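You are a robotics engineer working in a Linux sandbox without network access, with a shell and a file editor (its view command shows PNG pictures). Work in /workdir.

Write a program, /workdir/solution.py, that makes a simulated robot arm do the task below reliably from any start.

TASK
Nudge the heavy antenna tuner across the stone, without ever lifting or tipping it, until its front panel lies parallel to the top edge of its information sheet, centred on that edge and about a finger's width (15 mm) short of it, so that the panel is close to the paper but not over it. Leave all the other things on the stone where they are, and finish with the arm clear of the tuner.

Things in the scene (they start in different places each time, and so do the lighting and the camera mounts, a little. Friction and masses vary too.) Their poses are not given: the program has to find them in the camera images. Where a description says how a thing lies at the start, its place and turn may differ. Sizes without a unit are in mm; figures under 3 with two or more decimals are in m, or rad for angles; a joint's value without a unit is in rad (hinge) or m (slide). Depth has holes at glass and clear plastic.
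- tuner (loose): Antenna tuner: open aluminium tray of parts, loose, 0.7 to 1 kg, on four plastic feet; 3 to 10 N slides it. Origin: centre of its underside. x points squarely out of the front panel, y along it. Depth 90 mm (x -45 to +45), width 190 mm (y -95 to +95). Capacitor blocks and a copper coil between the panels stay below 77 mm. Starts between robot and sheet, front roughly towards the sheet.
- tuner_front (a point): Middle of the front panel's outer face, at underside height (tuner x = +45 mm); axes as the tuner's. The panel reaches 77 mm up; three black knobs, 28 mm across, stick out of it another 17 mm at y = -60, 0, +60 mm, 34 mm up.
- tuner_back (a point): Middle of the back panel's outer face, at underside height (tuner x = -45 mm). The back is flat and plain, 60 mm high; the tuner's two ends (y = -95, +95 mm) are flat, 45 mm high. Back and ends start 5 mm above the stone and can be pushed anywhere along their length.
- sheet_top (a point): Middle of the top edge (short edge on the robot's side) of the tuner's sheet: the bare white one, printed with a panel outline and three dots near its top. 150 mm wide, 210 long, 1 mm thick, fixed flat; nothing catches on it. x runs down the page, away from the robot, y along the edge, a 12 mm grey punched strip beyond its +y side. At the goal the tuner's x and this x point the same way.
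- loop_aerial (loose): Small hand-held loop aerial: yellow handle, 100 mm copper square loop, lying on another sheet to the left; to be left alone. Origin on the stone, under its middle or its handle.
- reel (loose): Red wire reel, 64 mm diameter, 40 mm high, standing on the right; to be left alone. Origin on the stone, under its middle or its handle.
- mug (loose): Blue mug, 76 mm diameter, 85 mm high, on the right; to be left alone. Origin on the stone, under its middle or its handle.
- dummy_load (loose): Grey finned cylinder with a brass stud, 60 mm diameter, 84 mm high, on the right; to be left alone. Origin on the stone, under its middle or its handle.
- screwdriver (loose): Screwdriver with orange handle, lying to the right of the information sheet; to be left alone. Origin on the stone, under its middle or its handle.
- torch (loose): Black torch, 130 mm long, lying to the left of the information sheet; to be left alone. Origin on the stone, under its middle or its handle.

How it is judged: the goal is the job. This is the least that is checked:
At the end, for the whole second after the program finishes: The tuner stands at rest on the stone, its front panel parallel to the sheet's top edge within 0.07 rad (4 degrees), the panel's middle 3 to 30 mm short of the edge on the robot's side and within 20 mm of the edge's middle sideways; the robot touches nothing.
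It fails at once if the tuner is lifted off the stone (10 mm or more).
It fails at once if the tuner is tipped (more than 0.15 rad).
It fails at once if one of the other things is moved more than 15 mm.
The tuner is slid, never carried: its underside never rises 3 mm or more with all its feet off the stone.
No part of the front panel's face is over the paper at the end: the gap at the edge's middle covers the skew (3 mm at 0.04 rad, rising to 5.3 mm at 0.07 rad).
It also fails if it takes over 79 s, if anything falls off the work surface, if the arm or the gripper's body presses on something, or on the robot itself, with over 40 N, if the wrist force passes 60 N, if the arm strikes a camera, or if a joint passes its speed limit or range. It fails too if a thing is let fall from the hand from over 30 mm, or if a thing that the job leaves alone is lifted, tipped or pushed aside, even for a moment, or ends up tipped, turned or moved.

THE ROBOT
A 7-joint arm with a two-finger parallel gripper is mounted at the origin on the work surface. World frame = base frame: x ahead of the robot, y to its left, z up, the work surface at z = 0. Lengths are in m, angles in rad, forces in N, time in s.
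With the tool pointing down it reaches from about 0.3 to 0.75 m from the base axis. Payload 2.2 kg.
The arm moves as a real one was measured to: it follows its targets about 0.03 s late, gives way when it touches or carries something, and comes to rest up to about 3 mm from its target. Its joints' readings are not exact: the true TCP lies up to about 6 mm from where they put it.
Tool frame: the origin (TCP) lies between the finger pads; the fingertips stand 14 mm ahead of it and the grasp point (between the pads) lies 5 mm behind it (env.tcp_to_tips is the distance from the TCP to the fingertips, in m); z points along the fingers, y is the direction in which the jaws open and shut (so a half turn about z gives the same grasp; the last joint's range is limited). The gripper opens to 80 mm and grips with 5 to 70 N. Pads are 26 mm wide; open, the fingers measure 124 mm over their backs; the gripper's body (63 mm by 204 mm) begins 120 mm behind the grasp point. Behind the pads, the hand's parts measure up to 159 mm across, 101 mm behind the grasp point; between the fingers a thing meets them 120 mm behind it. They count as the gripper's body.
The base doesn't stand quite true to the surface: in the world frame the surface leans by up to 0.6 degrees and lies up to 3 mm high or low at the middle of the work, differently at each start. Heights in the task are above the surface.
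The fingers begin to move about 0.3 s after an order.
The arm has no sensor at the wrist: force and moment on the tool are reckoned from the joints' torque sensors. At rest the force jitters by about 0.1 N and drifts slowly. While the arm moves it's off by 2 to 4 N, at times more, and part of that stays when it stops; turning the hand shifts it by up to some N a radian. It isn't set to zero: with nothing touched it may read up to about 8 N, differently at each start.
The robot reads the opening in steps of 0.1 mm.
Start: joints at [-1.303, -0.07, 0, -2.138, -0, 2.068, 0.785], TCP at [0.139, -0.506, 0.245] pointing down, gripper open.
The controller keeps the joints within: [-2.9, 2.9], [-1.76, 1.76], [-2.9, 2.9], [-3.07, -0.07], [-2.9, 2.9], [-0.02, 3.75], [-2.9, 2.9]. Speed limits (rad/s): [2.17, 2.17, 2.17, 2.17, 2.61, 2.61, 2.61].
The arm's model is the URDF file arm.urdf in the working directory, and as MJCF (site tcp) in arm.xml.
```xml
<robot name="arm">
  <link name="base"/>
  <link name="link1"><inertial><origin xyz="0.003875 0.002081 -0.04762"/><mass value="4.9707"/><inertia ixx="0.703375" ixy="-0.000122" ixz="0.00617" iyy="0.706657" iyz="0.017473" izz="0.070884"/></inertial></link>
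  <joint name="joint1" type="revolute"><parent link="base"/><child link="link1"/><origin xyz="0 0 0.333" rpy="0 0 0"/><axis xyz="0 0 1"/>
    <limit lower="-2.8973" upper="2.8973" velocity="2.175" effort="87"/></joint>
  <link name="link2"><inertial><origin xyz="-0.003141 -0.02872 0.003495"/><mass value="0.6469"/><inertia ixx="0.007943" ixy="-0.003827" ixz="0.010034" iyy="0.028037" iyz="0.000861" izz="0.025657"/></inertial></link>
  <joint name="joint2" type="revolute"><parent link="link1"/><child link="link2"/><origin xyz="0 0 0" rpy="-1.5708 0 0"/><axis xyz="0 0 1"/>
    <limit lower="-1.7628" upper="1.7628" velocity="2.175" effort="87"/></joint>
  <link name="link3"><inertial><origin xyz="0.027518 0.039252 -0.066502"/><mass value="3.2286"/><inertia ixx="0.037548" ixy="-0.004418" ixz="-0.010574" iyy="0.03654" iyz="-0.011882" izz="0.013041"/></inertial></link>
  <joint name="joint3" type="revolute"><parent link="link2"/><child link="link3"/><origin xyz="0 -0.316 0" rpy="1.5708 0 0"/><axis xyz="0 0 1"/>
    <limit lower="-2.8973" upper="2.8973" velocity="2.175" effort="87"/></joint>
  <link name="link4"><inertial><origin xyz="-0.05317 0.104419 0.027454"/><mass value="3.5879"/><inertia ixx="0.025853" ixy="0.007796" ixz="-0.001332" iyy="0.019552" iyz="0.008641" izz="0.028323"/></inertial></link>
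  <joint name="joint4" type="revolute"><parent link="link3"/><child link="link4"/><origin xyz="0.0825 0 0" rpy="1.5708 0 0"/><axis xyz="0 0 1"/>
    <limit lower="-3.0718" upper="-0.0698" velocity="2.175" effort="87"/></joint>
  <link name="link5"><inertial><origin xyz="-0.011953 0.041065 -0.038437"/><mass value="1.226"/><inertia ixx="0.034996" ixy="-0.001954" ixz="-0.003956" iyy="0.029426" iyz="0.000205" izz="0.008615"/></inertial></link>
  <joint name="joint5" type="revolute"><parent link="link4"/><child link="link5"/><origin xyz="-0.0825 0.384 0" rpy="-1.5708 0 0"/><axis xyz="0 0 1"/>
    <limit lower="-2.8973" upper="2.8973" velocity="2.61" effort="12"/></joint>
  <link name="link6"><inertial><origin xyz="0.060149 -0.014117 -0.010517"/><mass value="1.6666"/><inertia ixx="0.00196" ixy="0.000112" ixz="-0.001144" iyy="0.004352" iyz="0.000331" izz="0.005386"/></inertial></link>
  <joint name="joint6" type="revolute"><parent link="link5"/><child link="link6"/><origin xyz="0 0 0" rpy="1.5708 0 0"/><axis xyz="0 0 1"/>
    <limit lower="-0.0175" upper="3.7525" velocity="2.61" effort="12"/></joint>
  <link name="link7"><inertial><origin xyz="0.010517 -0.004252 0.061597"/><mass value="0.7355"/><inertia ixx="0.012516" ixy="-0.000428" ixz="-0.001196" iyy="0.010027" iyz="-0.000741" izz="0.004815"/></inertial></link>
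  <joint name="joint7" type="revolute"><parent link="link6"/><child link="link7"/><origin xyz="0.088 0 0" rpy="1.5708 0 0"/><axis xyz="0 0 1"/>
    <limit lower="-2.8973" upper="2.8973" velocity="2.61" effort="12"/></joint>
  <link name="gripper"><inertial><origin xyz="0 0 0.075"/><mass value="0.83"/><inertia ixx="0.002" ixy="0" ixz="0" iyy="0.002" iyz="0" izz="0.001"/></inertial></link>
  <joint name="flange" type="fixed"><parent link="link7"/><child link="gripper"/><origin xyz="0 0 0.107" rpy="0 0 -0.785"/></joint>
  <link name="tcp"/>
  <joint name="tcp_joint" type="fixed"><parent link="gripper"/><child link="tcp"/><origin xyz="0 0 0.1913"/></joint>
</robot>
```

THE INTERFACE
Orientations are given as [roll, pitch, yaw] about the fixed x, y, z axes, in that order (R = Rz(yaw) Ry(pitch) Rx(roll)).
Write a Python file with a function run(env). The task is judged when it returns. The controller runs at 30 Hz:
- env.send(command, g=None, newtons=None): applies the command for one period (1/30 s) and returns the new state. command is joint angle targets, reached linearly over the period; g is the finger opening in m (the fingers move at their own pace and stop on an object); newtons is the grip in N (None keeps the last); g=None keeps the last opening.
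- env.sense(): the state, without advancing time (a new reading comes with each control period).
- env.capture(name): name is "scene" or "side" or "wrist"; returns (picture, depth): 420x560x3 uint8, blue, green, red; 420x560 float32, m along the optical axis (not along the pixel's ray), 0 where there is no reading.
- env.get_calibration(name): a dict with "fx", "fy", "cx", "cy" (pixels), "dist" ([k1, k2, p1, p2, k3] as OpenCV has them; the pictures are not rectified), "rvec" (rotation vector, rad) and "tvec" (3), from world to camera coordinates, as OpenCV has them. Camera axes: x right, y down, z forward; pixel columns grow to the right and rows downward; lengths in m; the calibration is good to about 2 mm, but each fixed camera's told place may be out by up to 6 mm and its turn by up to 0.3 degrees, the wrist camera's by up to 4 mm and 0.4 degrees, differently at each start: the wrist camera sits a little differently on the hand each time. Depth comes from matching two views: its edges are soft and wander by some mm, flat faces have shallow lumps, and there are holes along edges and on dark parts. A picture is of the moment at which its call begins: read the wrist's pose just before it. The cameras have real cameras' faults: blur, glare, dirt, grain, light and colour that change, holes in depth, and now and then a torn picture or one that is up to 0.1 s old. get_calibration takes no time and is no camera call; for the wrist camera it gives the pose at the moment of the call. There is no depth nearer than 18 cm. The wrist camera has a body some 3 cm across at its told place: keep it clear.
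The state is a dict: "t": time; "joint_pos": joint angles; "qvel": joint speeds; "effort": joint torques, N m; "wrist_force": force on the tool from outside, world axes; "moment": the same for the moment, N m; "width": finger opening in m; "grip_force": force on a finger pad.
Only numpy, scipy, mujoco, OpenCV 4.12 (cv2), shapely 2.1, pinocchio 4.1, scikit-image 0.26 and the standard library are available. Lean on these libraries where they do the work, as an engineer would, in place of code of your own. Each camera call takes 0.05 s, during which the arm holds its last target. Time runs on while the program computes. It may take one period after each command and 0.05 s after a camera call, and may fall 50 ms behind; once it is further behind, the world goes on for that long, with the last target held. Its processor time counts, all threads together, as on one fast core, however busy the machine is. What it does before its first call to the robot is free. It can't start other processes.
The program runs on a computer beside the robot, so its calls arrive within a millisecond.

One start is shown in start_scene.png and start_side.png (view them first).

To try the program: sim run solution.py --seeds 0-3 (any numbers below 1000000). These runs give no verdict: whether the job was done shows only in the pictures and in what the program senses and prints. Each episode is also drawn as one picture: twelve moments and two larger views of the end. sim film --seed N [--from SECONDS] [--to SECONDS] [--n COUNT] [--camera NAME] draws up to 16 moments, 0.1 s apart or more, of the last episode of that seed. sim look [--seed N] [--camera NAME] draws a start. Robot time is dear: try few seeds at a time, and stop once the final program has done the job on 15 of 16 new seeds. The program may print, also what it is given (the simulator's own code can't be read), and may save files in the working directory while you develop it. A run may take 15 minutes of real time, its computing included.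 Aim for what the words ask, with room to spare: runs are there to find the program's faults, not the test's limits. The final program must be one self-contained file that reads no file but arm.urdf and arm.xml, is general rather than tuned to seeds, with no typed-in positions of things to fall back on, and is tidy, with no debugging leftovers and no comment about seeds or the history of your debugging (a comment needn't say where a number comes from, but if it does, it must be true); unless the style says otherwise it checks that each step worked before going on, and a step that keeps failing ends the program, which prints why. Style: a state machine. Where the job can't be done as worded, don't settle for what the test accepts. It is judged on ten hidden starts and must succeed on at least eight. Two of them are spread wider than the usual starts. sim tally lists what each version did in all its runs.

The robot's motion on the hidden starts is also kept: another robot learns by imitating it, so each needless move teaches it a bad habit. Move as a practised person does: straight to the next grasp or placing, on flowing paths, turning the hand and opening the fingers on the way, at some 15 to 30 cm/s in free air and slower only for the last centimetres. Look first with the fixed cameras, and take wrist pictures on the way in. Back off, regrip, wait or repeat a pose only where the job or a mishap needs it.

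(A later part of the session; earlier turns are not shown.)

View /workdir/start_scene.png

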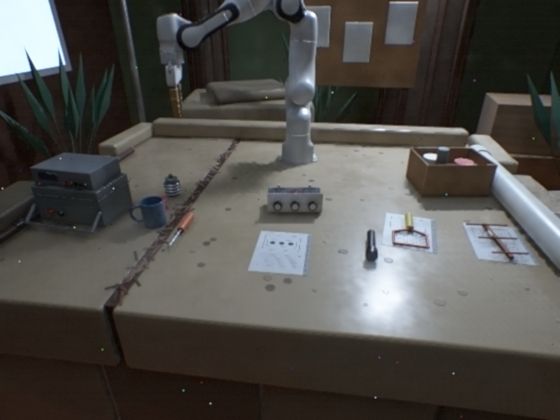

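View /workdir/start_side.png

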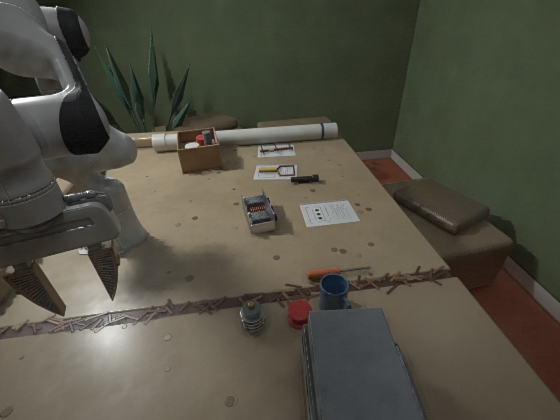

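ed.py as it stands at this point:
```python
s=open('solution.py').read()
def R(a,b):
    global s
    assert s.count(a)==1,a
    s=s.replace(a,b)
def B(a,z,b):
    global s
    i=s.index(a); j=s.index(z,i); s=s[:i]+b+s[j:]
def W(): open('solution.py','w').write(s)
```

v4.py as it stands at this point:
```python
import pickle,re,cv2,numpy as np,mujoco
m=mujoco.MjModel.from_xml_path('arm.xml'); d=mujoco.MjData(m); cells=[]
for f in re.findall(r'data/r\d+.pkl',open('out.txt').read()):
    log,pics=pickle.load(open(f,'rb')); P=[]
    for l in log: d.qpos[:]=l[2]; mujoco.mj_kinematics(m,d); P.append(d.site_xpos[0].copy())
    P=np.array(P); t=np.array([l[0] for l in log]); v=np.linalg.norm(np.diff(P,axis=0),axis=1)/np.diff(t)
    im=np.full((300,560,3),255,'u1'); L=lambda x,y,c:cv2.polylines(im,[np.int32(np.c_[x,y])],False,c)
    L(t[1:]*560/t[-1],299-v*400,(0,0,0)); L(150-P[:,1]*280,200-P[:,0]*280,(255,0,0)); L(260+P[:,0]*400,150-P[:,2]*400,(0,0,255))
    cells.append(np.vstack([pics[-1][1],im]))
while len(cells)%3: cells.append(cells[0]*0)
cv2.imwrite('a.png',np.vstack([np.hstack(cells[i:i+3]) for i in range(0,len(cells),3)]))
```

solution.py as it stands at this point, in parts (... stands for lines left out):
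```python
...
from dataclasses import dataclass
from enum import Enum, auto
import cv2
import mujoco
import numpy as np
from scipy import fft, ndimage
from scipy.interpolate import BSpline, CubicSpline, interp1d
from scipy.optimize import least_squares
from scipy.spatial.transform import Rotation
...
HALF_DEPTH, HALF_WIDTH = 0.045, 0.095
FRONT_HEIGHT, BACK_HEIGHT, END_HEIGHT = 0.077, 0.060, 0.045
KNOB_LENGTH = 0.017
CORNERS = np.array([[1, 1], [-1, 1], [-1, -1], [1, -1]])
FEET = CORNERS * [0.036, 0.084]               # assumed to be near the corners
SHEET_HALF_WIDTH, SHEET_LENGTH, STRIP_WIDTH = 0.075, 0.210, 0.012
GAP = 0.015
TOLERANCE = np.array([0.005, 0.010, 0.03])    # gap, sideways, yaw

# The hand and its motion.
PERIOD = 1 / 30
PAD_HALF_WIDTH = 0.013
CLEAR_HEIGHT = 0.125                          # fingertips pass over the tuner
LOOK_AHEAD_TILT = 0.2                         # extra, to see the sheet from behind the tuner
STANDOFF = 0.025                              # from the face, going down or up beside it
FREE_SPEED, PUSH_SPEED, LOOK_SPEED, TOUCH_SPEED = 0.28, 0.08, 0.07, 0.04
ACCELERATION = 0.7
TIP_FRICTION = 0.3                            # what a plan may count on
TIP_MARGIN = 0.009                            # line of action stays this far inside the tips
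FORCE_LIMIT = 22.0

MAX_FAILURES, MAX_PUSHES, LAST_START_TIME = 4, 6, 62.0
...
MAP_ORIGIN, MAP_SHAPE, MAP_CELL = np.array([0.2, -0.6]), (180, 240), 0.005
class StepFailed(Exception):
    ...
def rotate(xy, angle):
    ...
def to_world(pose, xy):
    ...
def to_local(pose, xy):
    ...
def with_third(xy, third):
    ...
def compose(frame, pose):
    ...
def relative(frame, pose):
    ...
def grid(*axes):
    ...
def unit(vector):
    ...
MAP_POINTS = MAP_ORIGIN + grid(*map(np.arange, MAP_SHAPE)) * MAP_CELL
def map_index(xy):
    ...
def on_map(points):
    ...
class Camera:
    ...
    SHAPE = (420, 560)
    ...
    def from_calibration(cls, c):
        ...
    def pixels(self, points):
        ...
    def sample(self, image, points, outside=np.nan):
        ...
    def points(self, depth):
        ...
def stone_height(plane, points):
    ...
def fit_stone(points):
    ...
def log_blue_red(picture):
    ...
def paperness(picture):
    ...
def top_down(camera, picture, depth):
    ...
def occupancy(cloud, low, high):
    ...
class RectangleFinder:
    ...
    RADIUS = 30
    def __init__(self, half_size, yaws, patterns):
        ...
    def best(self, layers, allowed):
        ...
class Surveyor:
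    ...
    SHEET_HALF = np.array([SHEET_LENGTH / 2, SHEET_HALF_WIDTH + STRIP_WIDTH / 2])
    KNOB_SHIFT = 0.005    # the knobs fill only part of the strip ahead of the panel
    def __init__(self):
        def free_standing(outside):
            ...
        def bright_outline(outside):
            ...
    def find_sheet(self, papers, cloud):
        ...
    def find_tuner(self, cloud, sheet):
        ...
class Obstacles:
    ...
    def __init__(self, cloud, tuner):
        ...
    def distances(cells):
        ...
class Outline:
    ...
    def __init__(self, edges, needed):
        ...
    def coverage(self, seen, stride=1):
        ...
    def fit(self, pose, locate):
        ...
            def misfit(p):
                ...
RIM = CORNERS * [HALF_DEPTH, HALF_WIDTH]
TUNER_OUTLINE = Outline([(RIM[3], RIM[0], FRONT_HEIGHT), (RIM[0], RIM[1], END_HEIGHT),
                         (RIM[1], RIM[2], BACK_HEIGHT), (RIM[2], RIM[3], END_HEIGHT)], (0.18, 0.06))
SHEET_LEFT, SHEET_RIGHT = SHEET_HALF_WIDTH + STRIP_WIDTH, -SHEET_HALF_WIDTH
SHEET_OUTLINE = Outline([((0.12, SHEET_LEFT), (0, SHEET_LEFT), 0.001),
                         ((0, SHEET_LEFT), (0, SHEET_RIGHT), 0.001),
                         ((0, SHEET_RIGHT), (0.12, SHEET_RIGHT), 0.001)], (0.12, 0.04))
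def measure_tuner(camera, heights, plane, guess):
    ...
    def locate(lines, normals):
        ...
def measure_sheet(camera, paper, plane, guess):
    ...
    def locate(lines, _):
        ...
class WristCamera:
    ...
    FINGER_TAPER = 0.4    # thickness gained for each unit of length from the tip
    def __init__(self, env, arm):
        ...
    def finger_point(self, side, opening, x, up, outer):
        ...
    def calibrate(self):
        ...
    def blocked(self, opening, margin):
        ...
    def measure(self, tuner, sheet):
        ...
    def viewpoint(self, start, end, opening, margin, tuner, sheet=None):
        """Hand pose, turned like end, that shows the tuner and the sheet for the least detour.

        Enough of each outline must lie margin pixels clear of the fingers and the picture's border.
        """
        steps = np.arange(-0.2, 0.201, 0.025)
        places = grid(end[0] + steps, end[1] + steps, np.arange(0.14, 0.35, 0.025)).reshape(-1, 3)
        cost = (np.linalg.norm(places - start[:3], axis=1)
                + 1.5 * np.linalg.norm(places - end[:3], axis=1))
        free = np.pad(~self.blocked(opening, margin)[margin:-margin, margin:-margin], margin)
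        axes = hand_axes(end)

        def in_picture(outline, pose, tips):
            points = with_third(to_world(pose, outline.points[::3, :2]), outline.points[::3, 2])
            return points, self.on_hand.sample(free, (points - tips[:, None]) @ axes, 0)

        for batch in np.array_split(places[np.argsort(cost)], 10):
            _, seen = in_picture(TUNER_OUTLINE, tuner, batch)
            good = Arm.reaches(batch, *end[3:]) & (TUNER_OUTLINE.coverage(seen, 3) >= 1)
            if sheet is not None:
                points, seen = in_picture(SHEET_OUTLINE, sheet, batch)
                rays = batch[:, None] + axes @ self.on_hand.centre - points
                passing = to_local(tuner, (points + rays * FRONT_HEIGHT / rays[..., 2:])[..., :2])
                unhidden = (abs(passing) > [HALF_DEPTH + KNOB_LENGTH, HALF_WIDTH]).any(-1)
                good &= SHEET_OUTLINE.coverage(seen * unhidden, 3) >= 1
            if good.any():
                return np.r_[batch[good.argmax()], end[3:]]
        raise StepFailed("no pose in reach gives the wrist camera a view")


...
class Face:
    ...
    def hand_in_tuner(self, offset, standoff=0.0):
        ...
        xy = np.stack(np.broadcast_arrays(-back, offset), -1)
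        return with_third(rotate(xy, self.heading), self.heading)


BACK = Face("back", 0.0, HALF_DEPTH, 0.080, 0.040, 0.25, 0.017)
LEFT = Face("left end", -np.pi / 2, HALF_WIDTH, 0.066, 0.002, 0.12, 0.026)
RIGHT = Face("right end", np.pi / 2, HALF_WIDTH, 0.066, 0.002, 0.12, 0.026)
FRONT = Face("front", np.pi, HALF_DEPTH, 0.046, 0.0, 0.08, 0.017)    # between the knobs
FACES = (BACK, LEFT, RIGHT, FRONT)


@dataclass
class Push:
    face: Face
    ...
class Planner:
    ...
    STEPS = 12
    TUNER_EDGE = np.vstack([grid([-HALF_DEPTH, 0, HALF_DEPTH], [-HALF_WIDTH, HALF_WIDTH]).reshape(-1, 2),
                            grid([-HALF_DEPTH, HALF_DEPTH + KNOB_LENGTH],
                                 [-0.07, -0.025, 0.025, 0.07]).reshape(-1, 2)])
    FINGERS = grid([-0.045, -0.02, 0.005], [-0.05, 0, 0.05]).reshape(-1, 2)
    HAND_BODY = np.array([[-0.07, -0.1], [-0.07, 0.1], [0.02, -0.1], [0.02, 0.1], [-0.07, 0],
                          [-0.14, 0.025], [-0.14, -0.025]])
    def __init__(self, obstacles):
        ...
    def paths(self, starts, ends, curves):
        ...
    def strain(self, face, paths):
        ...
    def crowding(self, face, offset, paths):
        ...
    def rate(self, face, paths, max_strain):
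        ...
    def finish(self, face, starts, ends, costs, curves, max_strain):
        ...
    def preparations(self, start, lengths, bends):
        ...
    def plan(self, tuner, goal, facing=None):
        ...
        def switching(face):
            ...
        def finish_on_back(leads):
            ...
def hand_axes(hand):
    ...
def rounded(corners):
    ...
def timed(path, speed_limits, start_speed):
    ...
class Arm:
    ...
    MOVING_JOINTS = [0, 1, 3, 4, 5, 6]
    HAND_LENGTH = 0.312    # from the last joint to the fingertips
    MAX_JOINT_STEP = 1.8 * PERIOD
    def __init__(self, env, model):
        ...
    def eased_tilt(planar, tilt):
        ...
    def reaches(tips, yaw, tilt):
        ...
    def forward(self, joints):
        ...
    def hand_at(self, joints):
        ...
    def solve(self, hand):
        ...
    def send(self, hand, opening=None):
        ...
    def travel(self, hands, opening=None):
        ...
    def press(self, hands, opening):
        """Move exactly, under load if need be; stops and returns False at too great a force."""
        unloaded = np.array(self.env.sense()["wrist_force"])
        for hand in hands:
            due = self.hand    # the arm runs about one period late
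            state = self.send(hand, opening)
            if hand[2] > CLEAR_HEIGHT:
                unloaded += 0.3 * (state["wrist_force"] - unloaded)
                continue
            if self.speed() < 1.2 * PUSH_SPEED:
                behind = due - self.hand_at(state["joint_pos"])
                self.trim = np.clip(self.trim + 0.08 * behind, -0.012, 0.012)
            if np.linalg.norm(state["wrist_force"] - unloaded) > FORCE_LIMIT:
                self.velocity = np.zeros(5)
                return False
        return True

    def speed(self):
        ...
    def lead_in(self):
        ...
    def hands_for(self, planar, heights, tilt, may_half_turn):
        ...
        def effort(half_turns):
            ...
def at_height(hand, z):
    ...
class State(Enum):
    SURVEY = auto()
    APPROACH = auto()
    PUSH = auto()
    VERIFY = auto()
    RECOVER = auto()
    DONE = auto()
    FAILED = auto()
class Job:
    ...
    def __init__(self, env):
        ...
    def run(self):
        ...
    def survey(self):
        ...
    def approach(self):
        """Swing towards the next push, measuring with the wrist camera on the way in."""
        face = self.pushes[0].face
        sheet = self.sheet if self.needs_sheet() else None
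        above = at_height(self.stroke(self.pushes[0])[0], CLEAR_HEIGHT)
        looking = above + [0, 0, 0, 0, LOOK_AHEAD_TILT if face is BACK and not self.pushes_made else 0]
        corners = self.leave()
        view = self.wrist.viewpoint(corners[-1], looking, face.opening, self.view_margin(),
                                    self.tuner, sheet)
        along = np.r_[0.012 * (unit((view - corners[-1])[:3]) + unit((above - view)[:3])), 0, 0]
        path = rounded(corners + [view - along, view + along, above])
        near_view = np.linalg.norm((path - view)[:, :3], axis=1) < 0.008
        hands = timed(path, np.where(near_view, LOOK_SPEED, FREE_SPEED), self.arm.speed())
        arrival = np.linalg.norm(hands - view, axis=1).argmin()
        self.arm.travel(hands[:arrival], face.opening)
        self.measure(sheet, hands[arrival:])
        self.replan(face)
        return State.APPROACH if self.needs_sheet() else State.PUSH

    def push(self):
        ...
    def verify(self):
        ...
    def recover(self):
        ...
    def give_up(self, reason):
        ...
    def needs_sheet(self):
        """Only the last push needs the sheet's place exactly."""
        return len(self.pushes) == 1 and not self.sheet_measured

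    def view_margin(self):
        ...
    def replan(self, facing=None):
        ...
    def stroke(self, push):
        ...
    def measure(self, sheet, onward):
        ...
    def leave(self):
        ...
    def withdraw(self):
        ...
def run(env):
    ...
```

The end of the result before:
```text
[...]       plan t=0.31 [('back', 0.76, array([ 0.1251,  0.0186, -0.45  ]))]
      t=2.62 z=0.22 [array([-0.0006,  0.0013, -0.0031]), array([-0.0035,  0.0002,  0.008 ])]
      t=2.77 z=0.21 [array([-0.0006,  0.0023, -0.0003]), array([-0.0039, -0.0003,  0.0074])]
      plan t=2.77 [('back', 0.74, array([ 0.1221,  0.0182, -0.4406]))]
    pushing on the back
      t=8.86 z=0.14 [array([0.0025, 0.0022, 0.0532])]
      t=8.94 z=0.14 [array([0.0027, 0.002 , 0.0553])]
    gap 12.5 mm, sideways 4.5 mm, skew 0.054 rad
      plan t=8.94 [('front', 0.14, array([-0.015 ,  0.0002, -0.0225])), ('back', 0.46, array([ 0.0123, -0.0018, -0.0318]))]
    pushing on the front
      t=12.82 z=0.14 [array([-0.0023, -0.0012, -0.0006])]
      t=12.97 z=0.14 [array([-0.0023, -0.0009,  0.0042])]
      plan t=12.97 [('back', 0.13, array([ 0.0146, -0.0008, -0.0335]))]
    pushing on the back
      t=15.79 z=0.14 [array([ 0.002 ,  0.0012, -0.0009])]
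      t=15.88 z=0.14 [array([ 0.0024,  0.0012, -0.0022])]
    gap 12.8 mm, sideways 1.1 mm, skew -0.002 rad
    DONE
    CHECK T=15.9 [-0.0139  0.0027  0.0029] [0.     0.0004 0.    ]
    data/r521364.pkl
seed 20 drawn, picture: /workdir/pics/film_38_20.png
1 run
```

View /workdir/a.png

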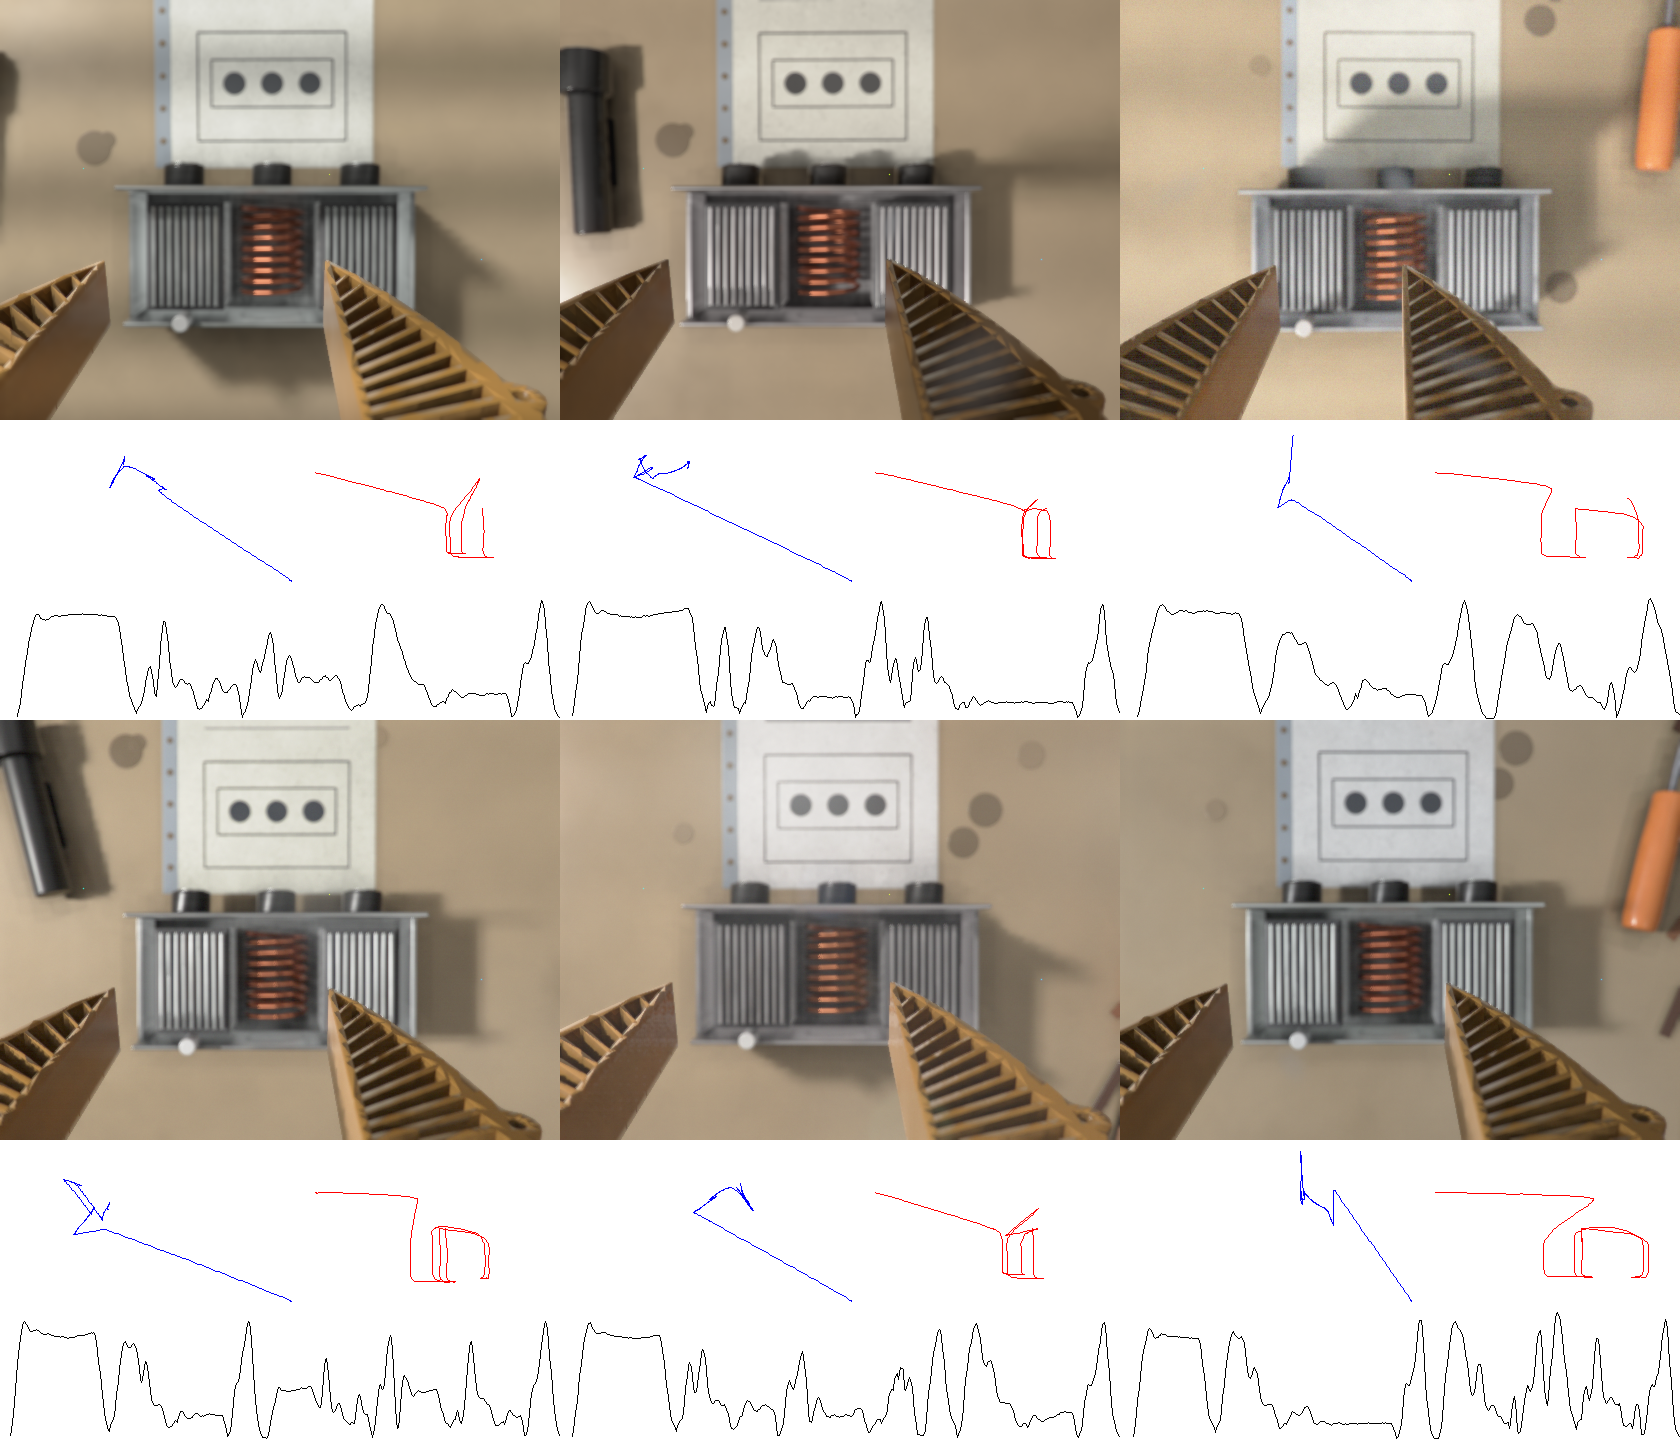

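```bash
cd /workdir; python3 - <<'E'
from ed import *
R("0.0, 0.08, 0.017)","0.0, 0.13, 0.017)")
R("0.28, 0.08, 0.07, 0.04","0.28, 0.11, 0.07, 0.04")
R("if self.speed() < 1.2 * PUSH_SPEED:","if self.speed() <= PUSH_SPEED:")
R('''        """Only the last push needs the sheet's place exactly."""
        return len(self.pushes) == 1 and not self.sheet_measured''','''        """Only a push that may be the last needs the sheet's place exactly."""
        return not self.sheet_measured and (len(self.pushes) == 1 or self.pushes[0].face is BACK)''')
R("        looking = above + [0, 0, 0, 0, LOOK_AHEAD_TILT if face is BACK and not self.pushes_made else 0]\n",'''        looking = above.copy()
        if face is BACK and sheet is not None:
            distance = np.linalg.norm(sheet[:2] - self.tuner[:2])
            looking[4] += np.interp(distance, [0.11, 0.16], [0, LOOK_AHEAD_TILT])
''')
R("np.arange(0.14, 0.35, 0.025)","np.arange(0.14, 0.42, 0.025)")
W()
E
OMP_NUM_THREADS=1 OPENBLAS_NUM_THREADS=1 python3 t5.py | tail -n +24 | cut -c1-150 | grep -v "^\[.*DONE"
cat solution.py tail.py > dev.py; sim run dev.py --seeds 20-22 | tee out.txt; python3 v4.py; sed -n '/^class Job/,$p' solution.py; awk 'length>104' solution.py
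```

```text
[ 0.737  0.168 -0.32 ] [-0.059  0.115  0.594] ['SURVEY failed: no pushes lead to the goal clear of the other things', 'SURVEY failed: no pushes lead t
64 ('left end', 'back', 'DONE')
117 ('back', 'DONE')
59 ('right end', 'back', 'DONE')
1 ('SURVEY failed: no pushes lead to the goal clear of the other things', 'SURVEY failed: no pushes lead to the goal clear of the other things', 'SURV
2 ('left end', 'DONE')
3 ('front', 'back', 'DONE')
4 ('right end', 'DONE')
seed 20: ran (17.59 s, 0.16 s of it while the program computed)
  peaks (forces smoothed over 0.04 s; joint_speed as a share of its limit): {'wrist_N': 4.04, 'joint_speed': 0.82}
  printed:
      plan t=0.31 [('back', 0.76, array([ 0.1251,  0.0186, -0.45  ]))]
      t=2.52 z=0.22 [array([-0.0006,  0.0024,  0.0025]), array([-0.0036,  0.0015,  0.0106])]
      t=2.67 z=0.21 [array([-0.0004,  0.0027, -0.0065]), array([-0.0039,  0.001 ,  0.0077])]
      plan t=2.67 [('back', 0.74, array([ 0.1224,  0.0186, -0.4389]))]
    pushing on the back
      t=7.83 z=0.14 [array([-0.0002,  0.0007,  0.0586])]
      t=7.91 z=0.14 [array([-0.0003,  0.0006,  0.0586])]
    gap 15.4 mm, sideways 3.3 mm, skew 0.059 rad
      plan t=7.91 [('front', 0.14, array([-0.015 ,  0.0002, -0.0225])), ('back', 0.05, array([ 0.0153, -0.0005, -0.0361]))]
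    pushing on the front
      t=12.06 z=0.14 [array([-0.0031, -0.0016,  0.0051])]
      t=12.21 z=0.14 [array([-0.0034, -0.0016,  0.0022])]
      plan t=12.21 [('back', 0.26, array([ 0.0185,  0.0011, -0.0397]))]
    pushing on the back
      t=15.06 z=0.14 [array([0.0002, 0.0013, 0.0035])]
      t=15.14 z=0.14 [array([0.0001, 0.0012, 0.0036])]
    gap 14.9 mm, sideways 1.4 mm, skew 0.004 rad
    DONE
    CHECK T=15.1 [-0.0141  0.0036  0.008 ] [0.     0.0004 0.    ]
    data/r521364.pkl
seed 21: ran (15.44 s, 0.11 s of it while the program computed)
  peaks (forces smoothed over 0.04 s; joint_speed as a share of its limit): {'wrist_N': 2.17, 'joint_speed': 0.38}
  printed:
      plan t=0.26 [('back', 0.6, array([ 0.0434, -0.0179, -0.423 ])), ('back', 0.81, array([0.0751, 0.0078, 0.773 ]))]
      t=3.74 z=0.19 [array([ 0.004 , -0.0068, -0.0091]), array([-0.0013, -0.0079, -0.0112])]
      t=3.89 z=0.19 [array([ 0.0041, -0.0066, -0.014 ]), array([-0.0017, -0.008 , -0.014 ])]
      plan t=3.89 [('back', 0.6, array([ 0.0434, -0.0179, -0.423 ])), ('back', 0.68, array([0.0725, 0.0074, 0.7719]))]
    pushing on the back
      t=7.88 z=0.14 [array([0.0001, 0.0007, 0.0056])]
      t=8.03 z=0.14 [array([0.0003, 0.0007, 0.0046])]
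      plan t=8.03 [('back', 0.75, array([0.0724, 0.0063, 0.7669]))]
    pushing on the back
      t=12.94 z=0.14 [array([-0.0007,  0.0043, -0.0004])]
      t=13.03 z=0.14 [array([-0.0004,  0.0042, -0.003 ])]
    gap 15.5 mm, sideways 4.2 mm, skew -0.002 rad
    DONE
    CHECK T=13.0 [-0.0165  0.0037  0.0017] [-0.0004  0.0019  0.    ]
    data/r397007.pkl
seed 22: ran (15.12 s, 0.12 s of it while the program computed)
  peaks (forces smoothed over 0.04 s; joint_speed as a share of its limit): {'wrist_N': 3.95, 'joint_speed': 0.69}
  printed:
      plan t=0.28 [('left end', 0.36, array([-0.0047, -0.0789, -0.1185])), ('back', 0.19, array([ 0.0827, -0.011 , -0.1515]))]
      t=3.49 z=0.14 [array([0.0019, 0.003 , 0.0299])]
      t=3.64 z=0.14 [array([0.002 , 0.0029, 0.0303])]
      plan t=3.64 [('left end', 0.36, array([-0.0047, -0.0789, -0.1185])), ('back', 0.41, array([ 0.0783, -0.0168, -0.1816]))]
    pushing on the left end
      t=8.66 z=0.14 [array([0.002 , 0.0003, 0.006 ]), array([ 0.0023,  0.0008, -0.0073])]
      t=8.81 z=0.14 [array([0.002 , 0.0002, 0.0057]), array([ 0.0021,  0.0007, -0.0056])]
      plan t=8.81 [('back', 0.32, array([ 0.0786, -0.0167, -0.1939]))]
    pushing on the back
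      t=12.62 z=0.14 [array([0.0014, 0.0011, 0.0096])]
      t=12.71 z=0.14 [array([0.0014, 0.0011, 0.0078])]
    gap 13.6 mm, sideways 1.5 mm, skew 0.009 rad
    DONE
    CHECK T=12.7 [-0.0133  0.0013  0.0071] [-0.0011  0.      0.    ]
    data/r933817.pkl
seed 20 drawn, picture: /workdir/pics/film_41_20.png
seed 21 drawn, picture: /workdir/pics/film_41_21.png
seed 22 drawn, picture: /workdir/pics/film_41_22.png
3 run
class Job:
    """Each state is a method that checks its own outcome and returns the next state."""

    def __init__(self, env):
        self.env = env
        self.surveyor = Surveyor()
        self.arm = Arm(env, mujoco.MjModel.from_xml_path("arm.xml"))
        self.wrist = WristCamera(env, self.arm)
        self.planner = self.tuner = self.sheet = None
        self.sheet_measured = False    # by the wrist camera
        self.stone = np.zeros(3)
        self.pushes = []               # still to do
        self.pushes_made = self.failures = 0
        self.way_out = []              # corners that take the hand from the tuner up into free air

    def run(self):
        steps = {State.SURVEY: self.survey, State.APPROACH: self.approach,
                 State.PUSH: self.push, State.VERIFY: self.verify, State.RECOVER: self.recover}
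        self.wrist.calibrate()
        state = State.SURVEY
        while state in steps:
            try:
                state = steps[state]()
            except StepFailed as reason:
                print(f"{state.name} failed: {reason}")
                state = State.RECOVER
        print(state.name)

    def survey(self):
        """Find everything with the fixed cameras and make a first plan."""
        papers, clouds = zip(*(top_down(Camera.from_calibration(self.env.get_calibration(name)),
                                        *self.env.capture(name)) for name in ("scene", "side")))
        cloud = np.vstack(clouds)
        if not (self.sheet_measured or self.pushes_made):
            self.sheet = self.surveyor.find_sheet(papers, cloud)
        self.tuner = self.surveyor.find_tuner(cloud, self.sheet)
        if not self.pushes and not self.pushes_made:    # the arm is not yet in the pictures' way
            self.planner = Planner(Obstacles(cloud, self.tuner))
        self.replan()
        return State.APPROACH

    def approach(self):
        """Swing towards the next push, measuring with the wrist camera on the way in."""
        face = self.pushes[0].face
        sheet = self.sheet if self.needs_sheet() else None
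        above = at_height(self.stroke(self.pushes[0])[0], CLEAR_HEIGHT)
        looking = above.copy()
        if face is BACK and sheet is not None:
            distance = np.linalg.norm(sheet[:2] - self.tuner[:2])
            looking[4] += np.interp(distance, [0.11, 0.16], [0, LOOK_AHEAD_TILT])
        corners = self.leave()
        view = self.wrist.viewpoint(corners[-1], looking, face.opening, self.view_margin(),
                                    self.tuner, sheet)
        along = np.r_[0.012 * (unit((view - corners[-1])[:3]) + unit((above - view)[:3])), 0, 0]
        path = rounded(corners + [view - along, view + along, above])
        near_view = np.linalg.norm((path - view)[:, :3], axis=1) < 0.008
        hands = timed(path, np.where(near_view, LOOK_SPEED, FREE_SPEED), self.arm.speed())
        arrival = np.linalg.norm(hands - view, axis=1).argmin()
        self.arm.travel(hands[:arrival], face.opening)
        self.measure(sheet, hands[arrival:])
        self.replan(face)
        return State.APPROACH if self.needs_sheet() else State.PUSH

    def push(self):
        """Come down beside the tuner and slide it along the planned curve, in one motion."""
        if self.pushes_made >= MAX_PUSHES or self.env.sense()["t"] > LAST_START_TIME:
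            return self.give_up(f"the tuner is not in place after {self.pushes_made} pushes")
        push = self.pushes.pop(0)
        self.pushes_made += 1
        print(f"pushing on the {push.face.name}")
        beside, *stroke, after = self.stroke(push)
        above = at_height(beside, min(CLEAR_HEIGHT, self.arm.lead_in()[-1][2]))
        descent = rounded(self.arm.lead_in() + [above, at_height(beside, BACK_HEIGHT), beside, stroke[0]])
        to_go = np.linalg.norm(descent - stroke[0], axis=1)
        limits = np.r_[np.interp(to_go, [0.005, 0.11], [TOUCH_SPEED, FREE_SPEED]),
                       np.full(len(stroke) - 1, PUSH_SPEED)]
        hands = timed(np.vstack([descent, stroke[1:]]), limits, self.arm.speed())
        completed = self.arm.press([*hands, hands[-1], hands[-1]], push.face.opening)
        after = self.arm.hand + after - stroke[-1]
        self.way_out = [at_height(after, max(z, after[2])) for z in (0, BACK_HEIGHT, CLEAR_HEIGHT)]
        if not completed:
            raise StepFailed("the hand met more force than sliding the tuner takes")
        self.tuner = push.poses[-1]
        return State.APPROACH if self.pushes else State.VERIFY

    def verify(self):
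        """Lift the hand clear and check where the tuner stands; plan a correction if need be."""
        corners = self.leave()
        corners[-1] = self.wrist.viewpoint(corners[-1], corners[-1], self.env.sense()["width"],
                                           self.view_margin(), self.tuner)
        corners.insert(-1, at_height(corners[-2], CLEAR_HEIGHT))
        self.arm.travel(timed(rounded(corners), FREE_SPEED, 0))
        self.measure(None, [])
        error = relative(self.sheet, compose(self.tuner, [HALF_DEPTH, 0, 0])) + [GAP, 0, 0]
        print(f"gap {1000 * (GAP - error[0]):.1f} mm, sideways {1000 * error[1]:.1f} mm, "
              f"skew {error[2]:.3f} rad")
        if (abs(error) <= TOLERANCE).all():
            return State.DONE
        self.replan()
        return State.PUSH

    def recover(self):
        """After a failed step, get clear and start again from a fresh survey."""
        self.failures += 1
        if self.failures >= MAX_FAILURES:
            return self.give_up(f"{self.failures} steps have failed")
        self.withdraw()
        return State.SURVEY

    def give_up(self, reason):
        print(f"giving up: {reason}")
        self.withdraw()
        return State.FAILED

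    def needs_sheet(self):
        """Only a push that may be the last needs the sheet's place exactly."""
        return not self.sheet_measured and (len(self.pushes) == 1 or self.pushes[0].face is BACK)

    def view_margin(self):
        """In pixels; it grows with each failure, so that a new try looks from a new place."""
        return 25 + 20 * self.failures

    def replan(self, facing=None):
        goal = compose(self.sheet, [-GAP - HALF_DEPTH, 0, 0])
        self.pushes = self.planner.plan(self.tuner, goal, facing)

    def stroke(self, push):
        """Hand poses of a push, with one standing off from the face before it and one after."""
        poses = CubicSpline(np.linspace(0, 1, len(push.poses)), push.poses)(np.linspace(0, 1, 60))
        touching = compose(poses, push.face.hand_in_tuner(push.offset))
        before, after = compose(poses[[0, -1]], push.face.hand_in_tuner(push.offset, STANDOFF))
        planar = np.vstack([before, touching, after])
        heights = stone_height(self.stone, planar) + push.face.height
        return self.arm.hands_for(planar, heights, push.face.tilt, push.face is not BACK)

    def measure(self, sheet, onward):
        """Take wrist pictures along the onward hand poses until two agree: one may be old or torn."""
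        earlier = []
        for k in range(6):
            plane, poses = self.wrist.measure(self.tuner, sheet)
            if all(pose is not None for pose in poses):
                for other in earlier:
                    if (abs(poses - other) < [0.0025, 0.0025, 0.025]).all():
                        mean = (poses + other) / 2
                        self.stone, self.tuner = plane, mean[0]
                        if sheet is not None:
                            self.sheet, self.sheet_measured = mean[1], True
                        return
                earlier.append(np.array(poses))
            self.arm.travel(list(onward[3 * k:3 * k + 3]) or [self.arm.hand])
        sought = "the tuner" if sheet is None else "the tuner and the sheet"
        raise StepFailed(f"no two wrist pictures agree on {sought}")

    def leave(self):
        """First corners of the next path, which back off from the tuner if the hand is at it."""
        if self.arm.hand[2] < CLEAR_HEIGHT - 0.01:
            return [self.arm.hand, *self.way_out]
        return self.arm.lead_in()

    def withdraw(self):
        """Bring the hand to rest in free air."""
        corners = self.leave()
        if np.linalg.norm(corners[-1] - corners[0]) > 0.001:
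            self.arm.travel(timed(rounded(corners + corners[-1:]), FREE_SPEED, self.arm.speed()))


def run(env):
    Job(env).run()
    TUNER_EDGE = np.vstack([grid([-HALF_DEPTH, 0, HALF_DEPTH], [-HALF_WIDTH, HALF_WIDTH]).reshape(-1, 2),
                                                        (self.obstacles.tall, hands, self.HAND_BODY))], 0)
            cost[ok] = 1 + 2 * travel + 0.3 * strain[ok] ** 4 + self.crowding(face, offset[ok], paths[ok])
        descent = rounded(self.arm.lead_in() + [above, at_height(beside, BACK_HEIGHT), beside, stroke[0]])
```

```bash
cd /workdir; cat > t6.py <<'E'
from solution import *
np.set_printoptions(precision=2,suppress=True,linewidth=200)
pl=Planner(Obstacles(np.array([[1,.5,.15],[1.005,.5,.15],[1,.505,.15]]),np.zeros(3))); T=np.array([.5,0,0])
def lines(P,F,w=None):
    st=np.diff(P,axis=0); turn=st[:,2]; sl=rotate(st[:,:2],-(P[:-1,2]+turn/2))@[1,1j]; f=(CORNERS*F)@[1,1j]
    d=sl[:,None]+1j*turn[:,None]*f; d/=abs(d)
    if w is not None: d*=w
    Fo=d.mean(1); M=(f.conj()*d).imag.mean(1)
    return sl.real/turn*1e3,Fo.imag/Fo.real,-(.045*Fo.imag+M)/Fo.real*1e3
for n,m in dict(s20=[.1224,.0186,-.4389],s5=[.1037,.0672,.4104],s4=[.0823,.0463,.2947],s3=[.1107,.0476,.3068],s21=[.0724,.0063,.7669],s21a=[.0434,-.0179,-.423],s2=[.1,.0041,.3997]).items():
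    p=pl.finish(BACK,T,compose(T,[m]),np.zeros(1),pl.curves,1.1)[2]; print(n,p.offset*1e3)
    for x in lines(p.poses,[.036,.084]): print('  ',x)
    print('  load fwd',lines(p.poses,[.036,.084],np.array([1.25,.75,.75,1.25]))[1:])
import pickle
log,pics=pickle.load(open('data/r521364.pkl','rb'))
class E:
    tcp_to_tips=.014
    def sense(s): return {'joint_pos':log[0][2]}
a=Arm(E(),mujoco.MjModel.from_xml_path('arm.xml'))
for l in log[::3]:
    if 3.8<l[0]<7.4: print(round(l[0],2),a.hand_at(l[2])*1e3,l[3])
E
python3 t6.py; sim film --seed 20 --from 4.2 --to 7.2 --n 12 --camera wrist
```

```text
s20 -5.440559517610748
   [   150.58    164.56    238.56 -14613.45   -212.81   -142.55   -129.12   -125.96   -125.18   -124.99   -124.94   -124.93]
   [0.22 0.22 0.21 0.19 0.21 0.22 0.22 0.22 0.22 0.22 0.22 0.22]
   [-26.61 -23.88 -17.01  -8.44  -0.44   8.55  13.53  15.15  15.59  15.7   15.72  15.73]
  load fwd (array([0.3 , 0.29, 0.25, 0.19, 0.16, 0.14, 0.12, 0.11, 0.11, 0.11, 0.11, 0.11]), array([-34.1 , -30.47, -21.34, -10.13,  -0.83,   8.46,  13.55,  15.22,  15.67,  15.78,  15.81,  15.82]))
s5 -12.889760474071874
   [  128.23   128.24   128.29   128.49   129.32   132.66   146.93   223.07 -6159.58  -225.43  -158.06  -145.08]
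   [0.22 0.22 0.22 0.22 0.22 0.22 0.22 0.21 0.19 0.21 0.22 0.22]
   [-33.66 -33.66 -33.64 -33.55 -33.19 -31.86 -27.47 -17.87  -8.29  -1.07   5.08   7.88]
  load fwd (array([0.33, 0.33, 0.33, 0.33, 0.33, 0.32, 0.31, 0.26, 0.19, 0.16, 0.15, 0.14]), array([-43.37, -43.36, -43.33, -43.21, -42.76, -41.02, -35.23, -22.48,  -9.93,  -1.51,   4.91,   7.78]))
s4 -27.077628678085016
   [ 106.81  107.01  107.83  111.16  125.01  190.5   893.35 -613.34 -380.59 -344.24 -336.01 -334.  ]
   [0.23 0.23 0.24 0.25 0.27 0.26 0.23 0.24 0.24 0.24 0.24 0.24]
   [-48.4  -48.2  -47.39 -44.53 -36.68 -22.99 -12.36  -7.96  -6.38  -5.91  -5.78  -5.75]
  load fwd (array([0.39, 0.39, 0.39, 0.39, 0.38, 0.32, 0.24, 0.22, 0.22, 0.22, 0.22, 0.22]), array([-62.81, -62.55, -61.56, -57.98, -47.65, -29.04, -14.97,  -9.49,  -7.65,  -7.12,  -6.98,  -6.95]))
s3 -14.637988804655754
   [ 137.12  137.38  138.42  142.63  160.12  241.96 1041.3  -868.04 -521.38 -469.24 -457.5  -454.64]
   [0.13 0.13 0.13 0.14 0.14 0.13 0.12 0.12 0.12 0.12 0.12 0.12]
   [-27.09 -26.99 -26.6  -25.15 -20.75 -12.87  -6.63  -3.69  -2.61  -2.29  -2.21  -2.19]
  load fwd (array([0.23, 0.23, 0.23, 0.23, 0.21, 0.17, 0.13, 0.11, 0.1 , 0.1 , 0.1 , 0.1 ]), array([-34.29, -34.17, -33.69, -31.89, -26.36, -16.25,  -8.09,  -4.3 ,  -2.95,  -2.56,  -2.45,  -2.43]))
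s21 -40.0
   [92.87 92.87 92.87 92.87 92.87 92.87 92.87 92.87 92.87 92.87 92.87 92.87]
   [-0.23 -0.23 -0.23 -0.23 -0.23 -0.23 -0.23 -0.23 -0.23 -0.23 -0.23 -0.23]
   [-46.55 -46.55 -46.55 -46.55 -46.55 -46.55 -46.55 -46.55 -46.55 -46.55 -46.55 -46.55]
  load fwd (array([-0.04, -0.04, -0.04, -0.04, -0.04, -0.04, -0.04, -0.04, -0.04, -0.04, -0.04, -0.04]), array([-45.65, -45.65, -45.65, -45.65, -45.65, -45.65, -45.65, -45.65, -45.65, -45.65, -45.65, -45.65]))
s21a 40.0
   [-110.01 -110.01 -110.01 -110.01 -110.01 -110.01 -110.01 -110.01 -110.01 -110.01 -110.01 -110.01]
   [-0.18 -0.18 -0.18 -0.18 -0.18 -0.18 -0.18 -0.18 -0.18 -0.18 -0.18 -0.18]
   [45.8 45.8 45.8 45.8 45.8 45.8 45.8 45.8 45.8 45.8 45.8 45.8]
  load fwd (array([-0.33, -0.33, -0.33, -0.33, -0.33, -0.33, -0.33, -0.33, -0.33, -0.33, -0.33, -0.33]), array([58.32, 58.32, 58.32, 58.32, 58.32, 58.32, 58.32, 58.32, 58.32, 58.32, 58.32, 58.32]))
s2 -5.339032378768186
   [882.19 875.82 851.36 767.78 567.54 330.11 202.73 161.29 150.16 147.33 146.62 146.45]
   [-0.09 -0.09 -0.09 -0.09 -0.09 -0.1  -0.1  -0.11 -0.11 -0.11 -0.11 -0.11]
   [  2.57   2.56   2.52   2.34   1.7   -0.31  -4.72  -9.68 -12.19 -12.99 -13.2  -13.25]
  load fwd (array([-0.08, -0.08, -0.08, -0.08, -0.08, -0.07, -0.05, -0.03, -0.02, -0.02, -0.02, -0.02]), array([  2.95,   2.93,   2.88,   2.65,   1.84,  -0.63,  -5.77, -11.29, -14.05, -14.91, -15.14, -15.2 ]))
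3.84 [ 410.44 -225.38   31.89  446.97  246.44] [ -6.57 -11.33   0.21]
3.94 [ 414.71 -223.91   24.9   447.5   248.06] [ -4.68 -10.71  -0.47]
4.04 [ 421.23 -221.11   20.88  449.63  249.03] [-3.63 -9.7  -3.72]
4.14 [ 426.63 -218.63   19.96  449.99  250.86] [-2.02 -9.45 -1.33]
4.24 [ 429.76 -217.15   20.01  448.92  251.71] [ -2.15 -10.3   -1.93]
4.34 [ 432.68 -215.71   19.68  448.31  252.07] [-2.88 -9.7  -0.4 ]
4.44 [ 436.45 -214.2    19.15  462.68  251.2 ] [ -5.28 -12.2   -1.06]
4.54 [ 441.89 -213.15   18.89  508.63  248.83] [ -4.47 -11.07  -0.98]
4.64 [ 450.58 -210.36   19.11  556.32  250.39] [ -5.26 -14.46  -1.83]
4.74 [ 459.26 -206.49   18.91  600.23  250.79] [ -5.33 -11.72  -1.08]
4.84 [ 466.75 -201.31   18.83  625.13  251.19] [ -2.26 -12.65  -0.75]
4.94 [ 471.68 -194.54   18.69  616.57  251.59] [ -3.41 -12.16  -0.91]
5.04 [ 475.6  -188.11   18.55  590.08  249.96] [ -4.3  -12.78  -0.51]
5.14 [ 478.31 -182.97   17.82  557.7   248.62] [ -4.42 -11.77  -0.15]
5.24 [ 480.31 -178.56   17.59  523.92  248.73] [ -4.85 -12.6   -0.31]
5.34 [ 482.58 -173.71   17.98  489.57  249.12] [ -4.76 -11.24  -1.11]
5.44 [ 485.26 -168.51   18.04  454.6   249.15] [ -4.59 -11.5   -1.64]
5.54 [ 488.08 -163.78   18.06  418.71  249.67] [-4.83 -9.98 -0.99]
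5.64 [ 490.89 -159.37   18.2   382.24  250.93] [-3.99 -9.84 -1.51]
5.74 [ 493.87 -155.04   18.55  346.67  251.57] [ -5.15 -11.08  -3.51]
5.84 [ 496.89 -150.65   19.02  310.91  251.19] [ -6.05 -11.98  -3.57]
5.94 [ 499.92 -146.41   19.59  274.92  251.13] [-4.85 -9.54 -2.6 ]
6.04 [ 503.13 -142.5    19.72  238.66  250.69] [-3.92 -9.22 -3.39]
6.14 [ 506.5  -138.87   19.29  201.97  250.06] [ -4.79 -10.39  -0.49]
6.24 [ 510.18 -135.18   19.29  165.32  249.98] [-5.83 -8.33  1.81]
6.34 [ 514.29 -131.5    19.22  128.38  249.6 ] [-7.67 -8.89 -0.38]
6.44 [ 518.66 -128.03   19.06   91.43  249.38] [-5.59 -7.91 -0.82]
6.54 [ 522.98 -124.82   19.03   53.92  249.27] [-5.52 -8.89 -0.04]
6.64 [ 527.03 -121.83   18.91   22.91  249.02] [-4.83 -8.93 -1.23]
6.74 [ 528.93 -120.49   18.56   13.15  248.62] [-4.37 -6.34 -1.11]
6.84 [ 528.66 -120.82   18.37   12.47  248.13] [-4.36 -6.38 -1.3 ]
6.94 [ 525.39 -121.46   17.56    9.36  247.34] [-2.38 -7.24 -1.74]
7.04 [ 514.15 -121.9    19.24    8.81  246.46] [-4.34 -7.38 -3.12]
7.14 [ 505.37 -122.22   29.21    8.78  252.98] [-5.1  -7.2  -2.79]
7.24 [ 504.67 -121.42   44.72    9.75  256.38] [-3.71 -7.45 -2.66]
7.34 [ 506.34 -121.46   65.27    9.65  256.29] [-2.96 -7.8  -4.04]
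picture: /workdir/pics/part_0_20.png
```

View /workdir/pics/part_0_20.png

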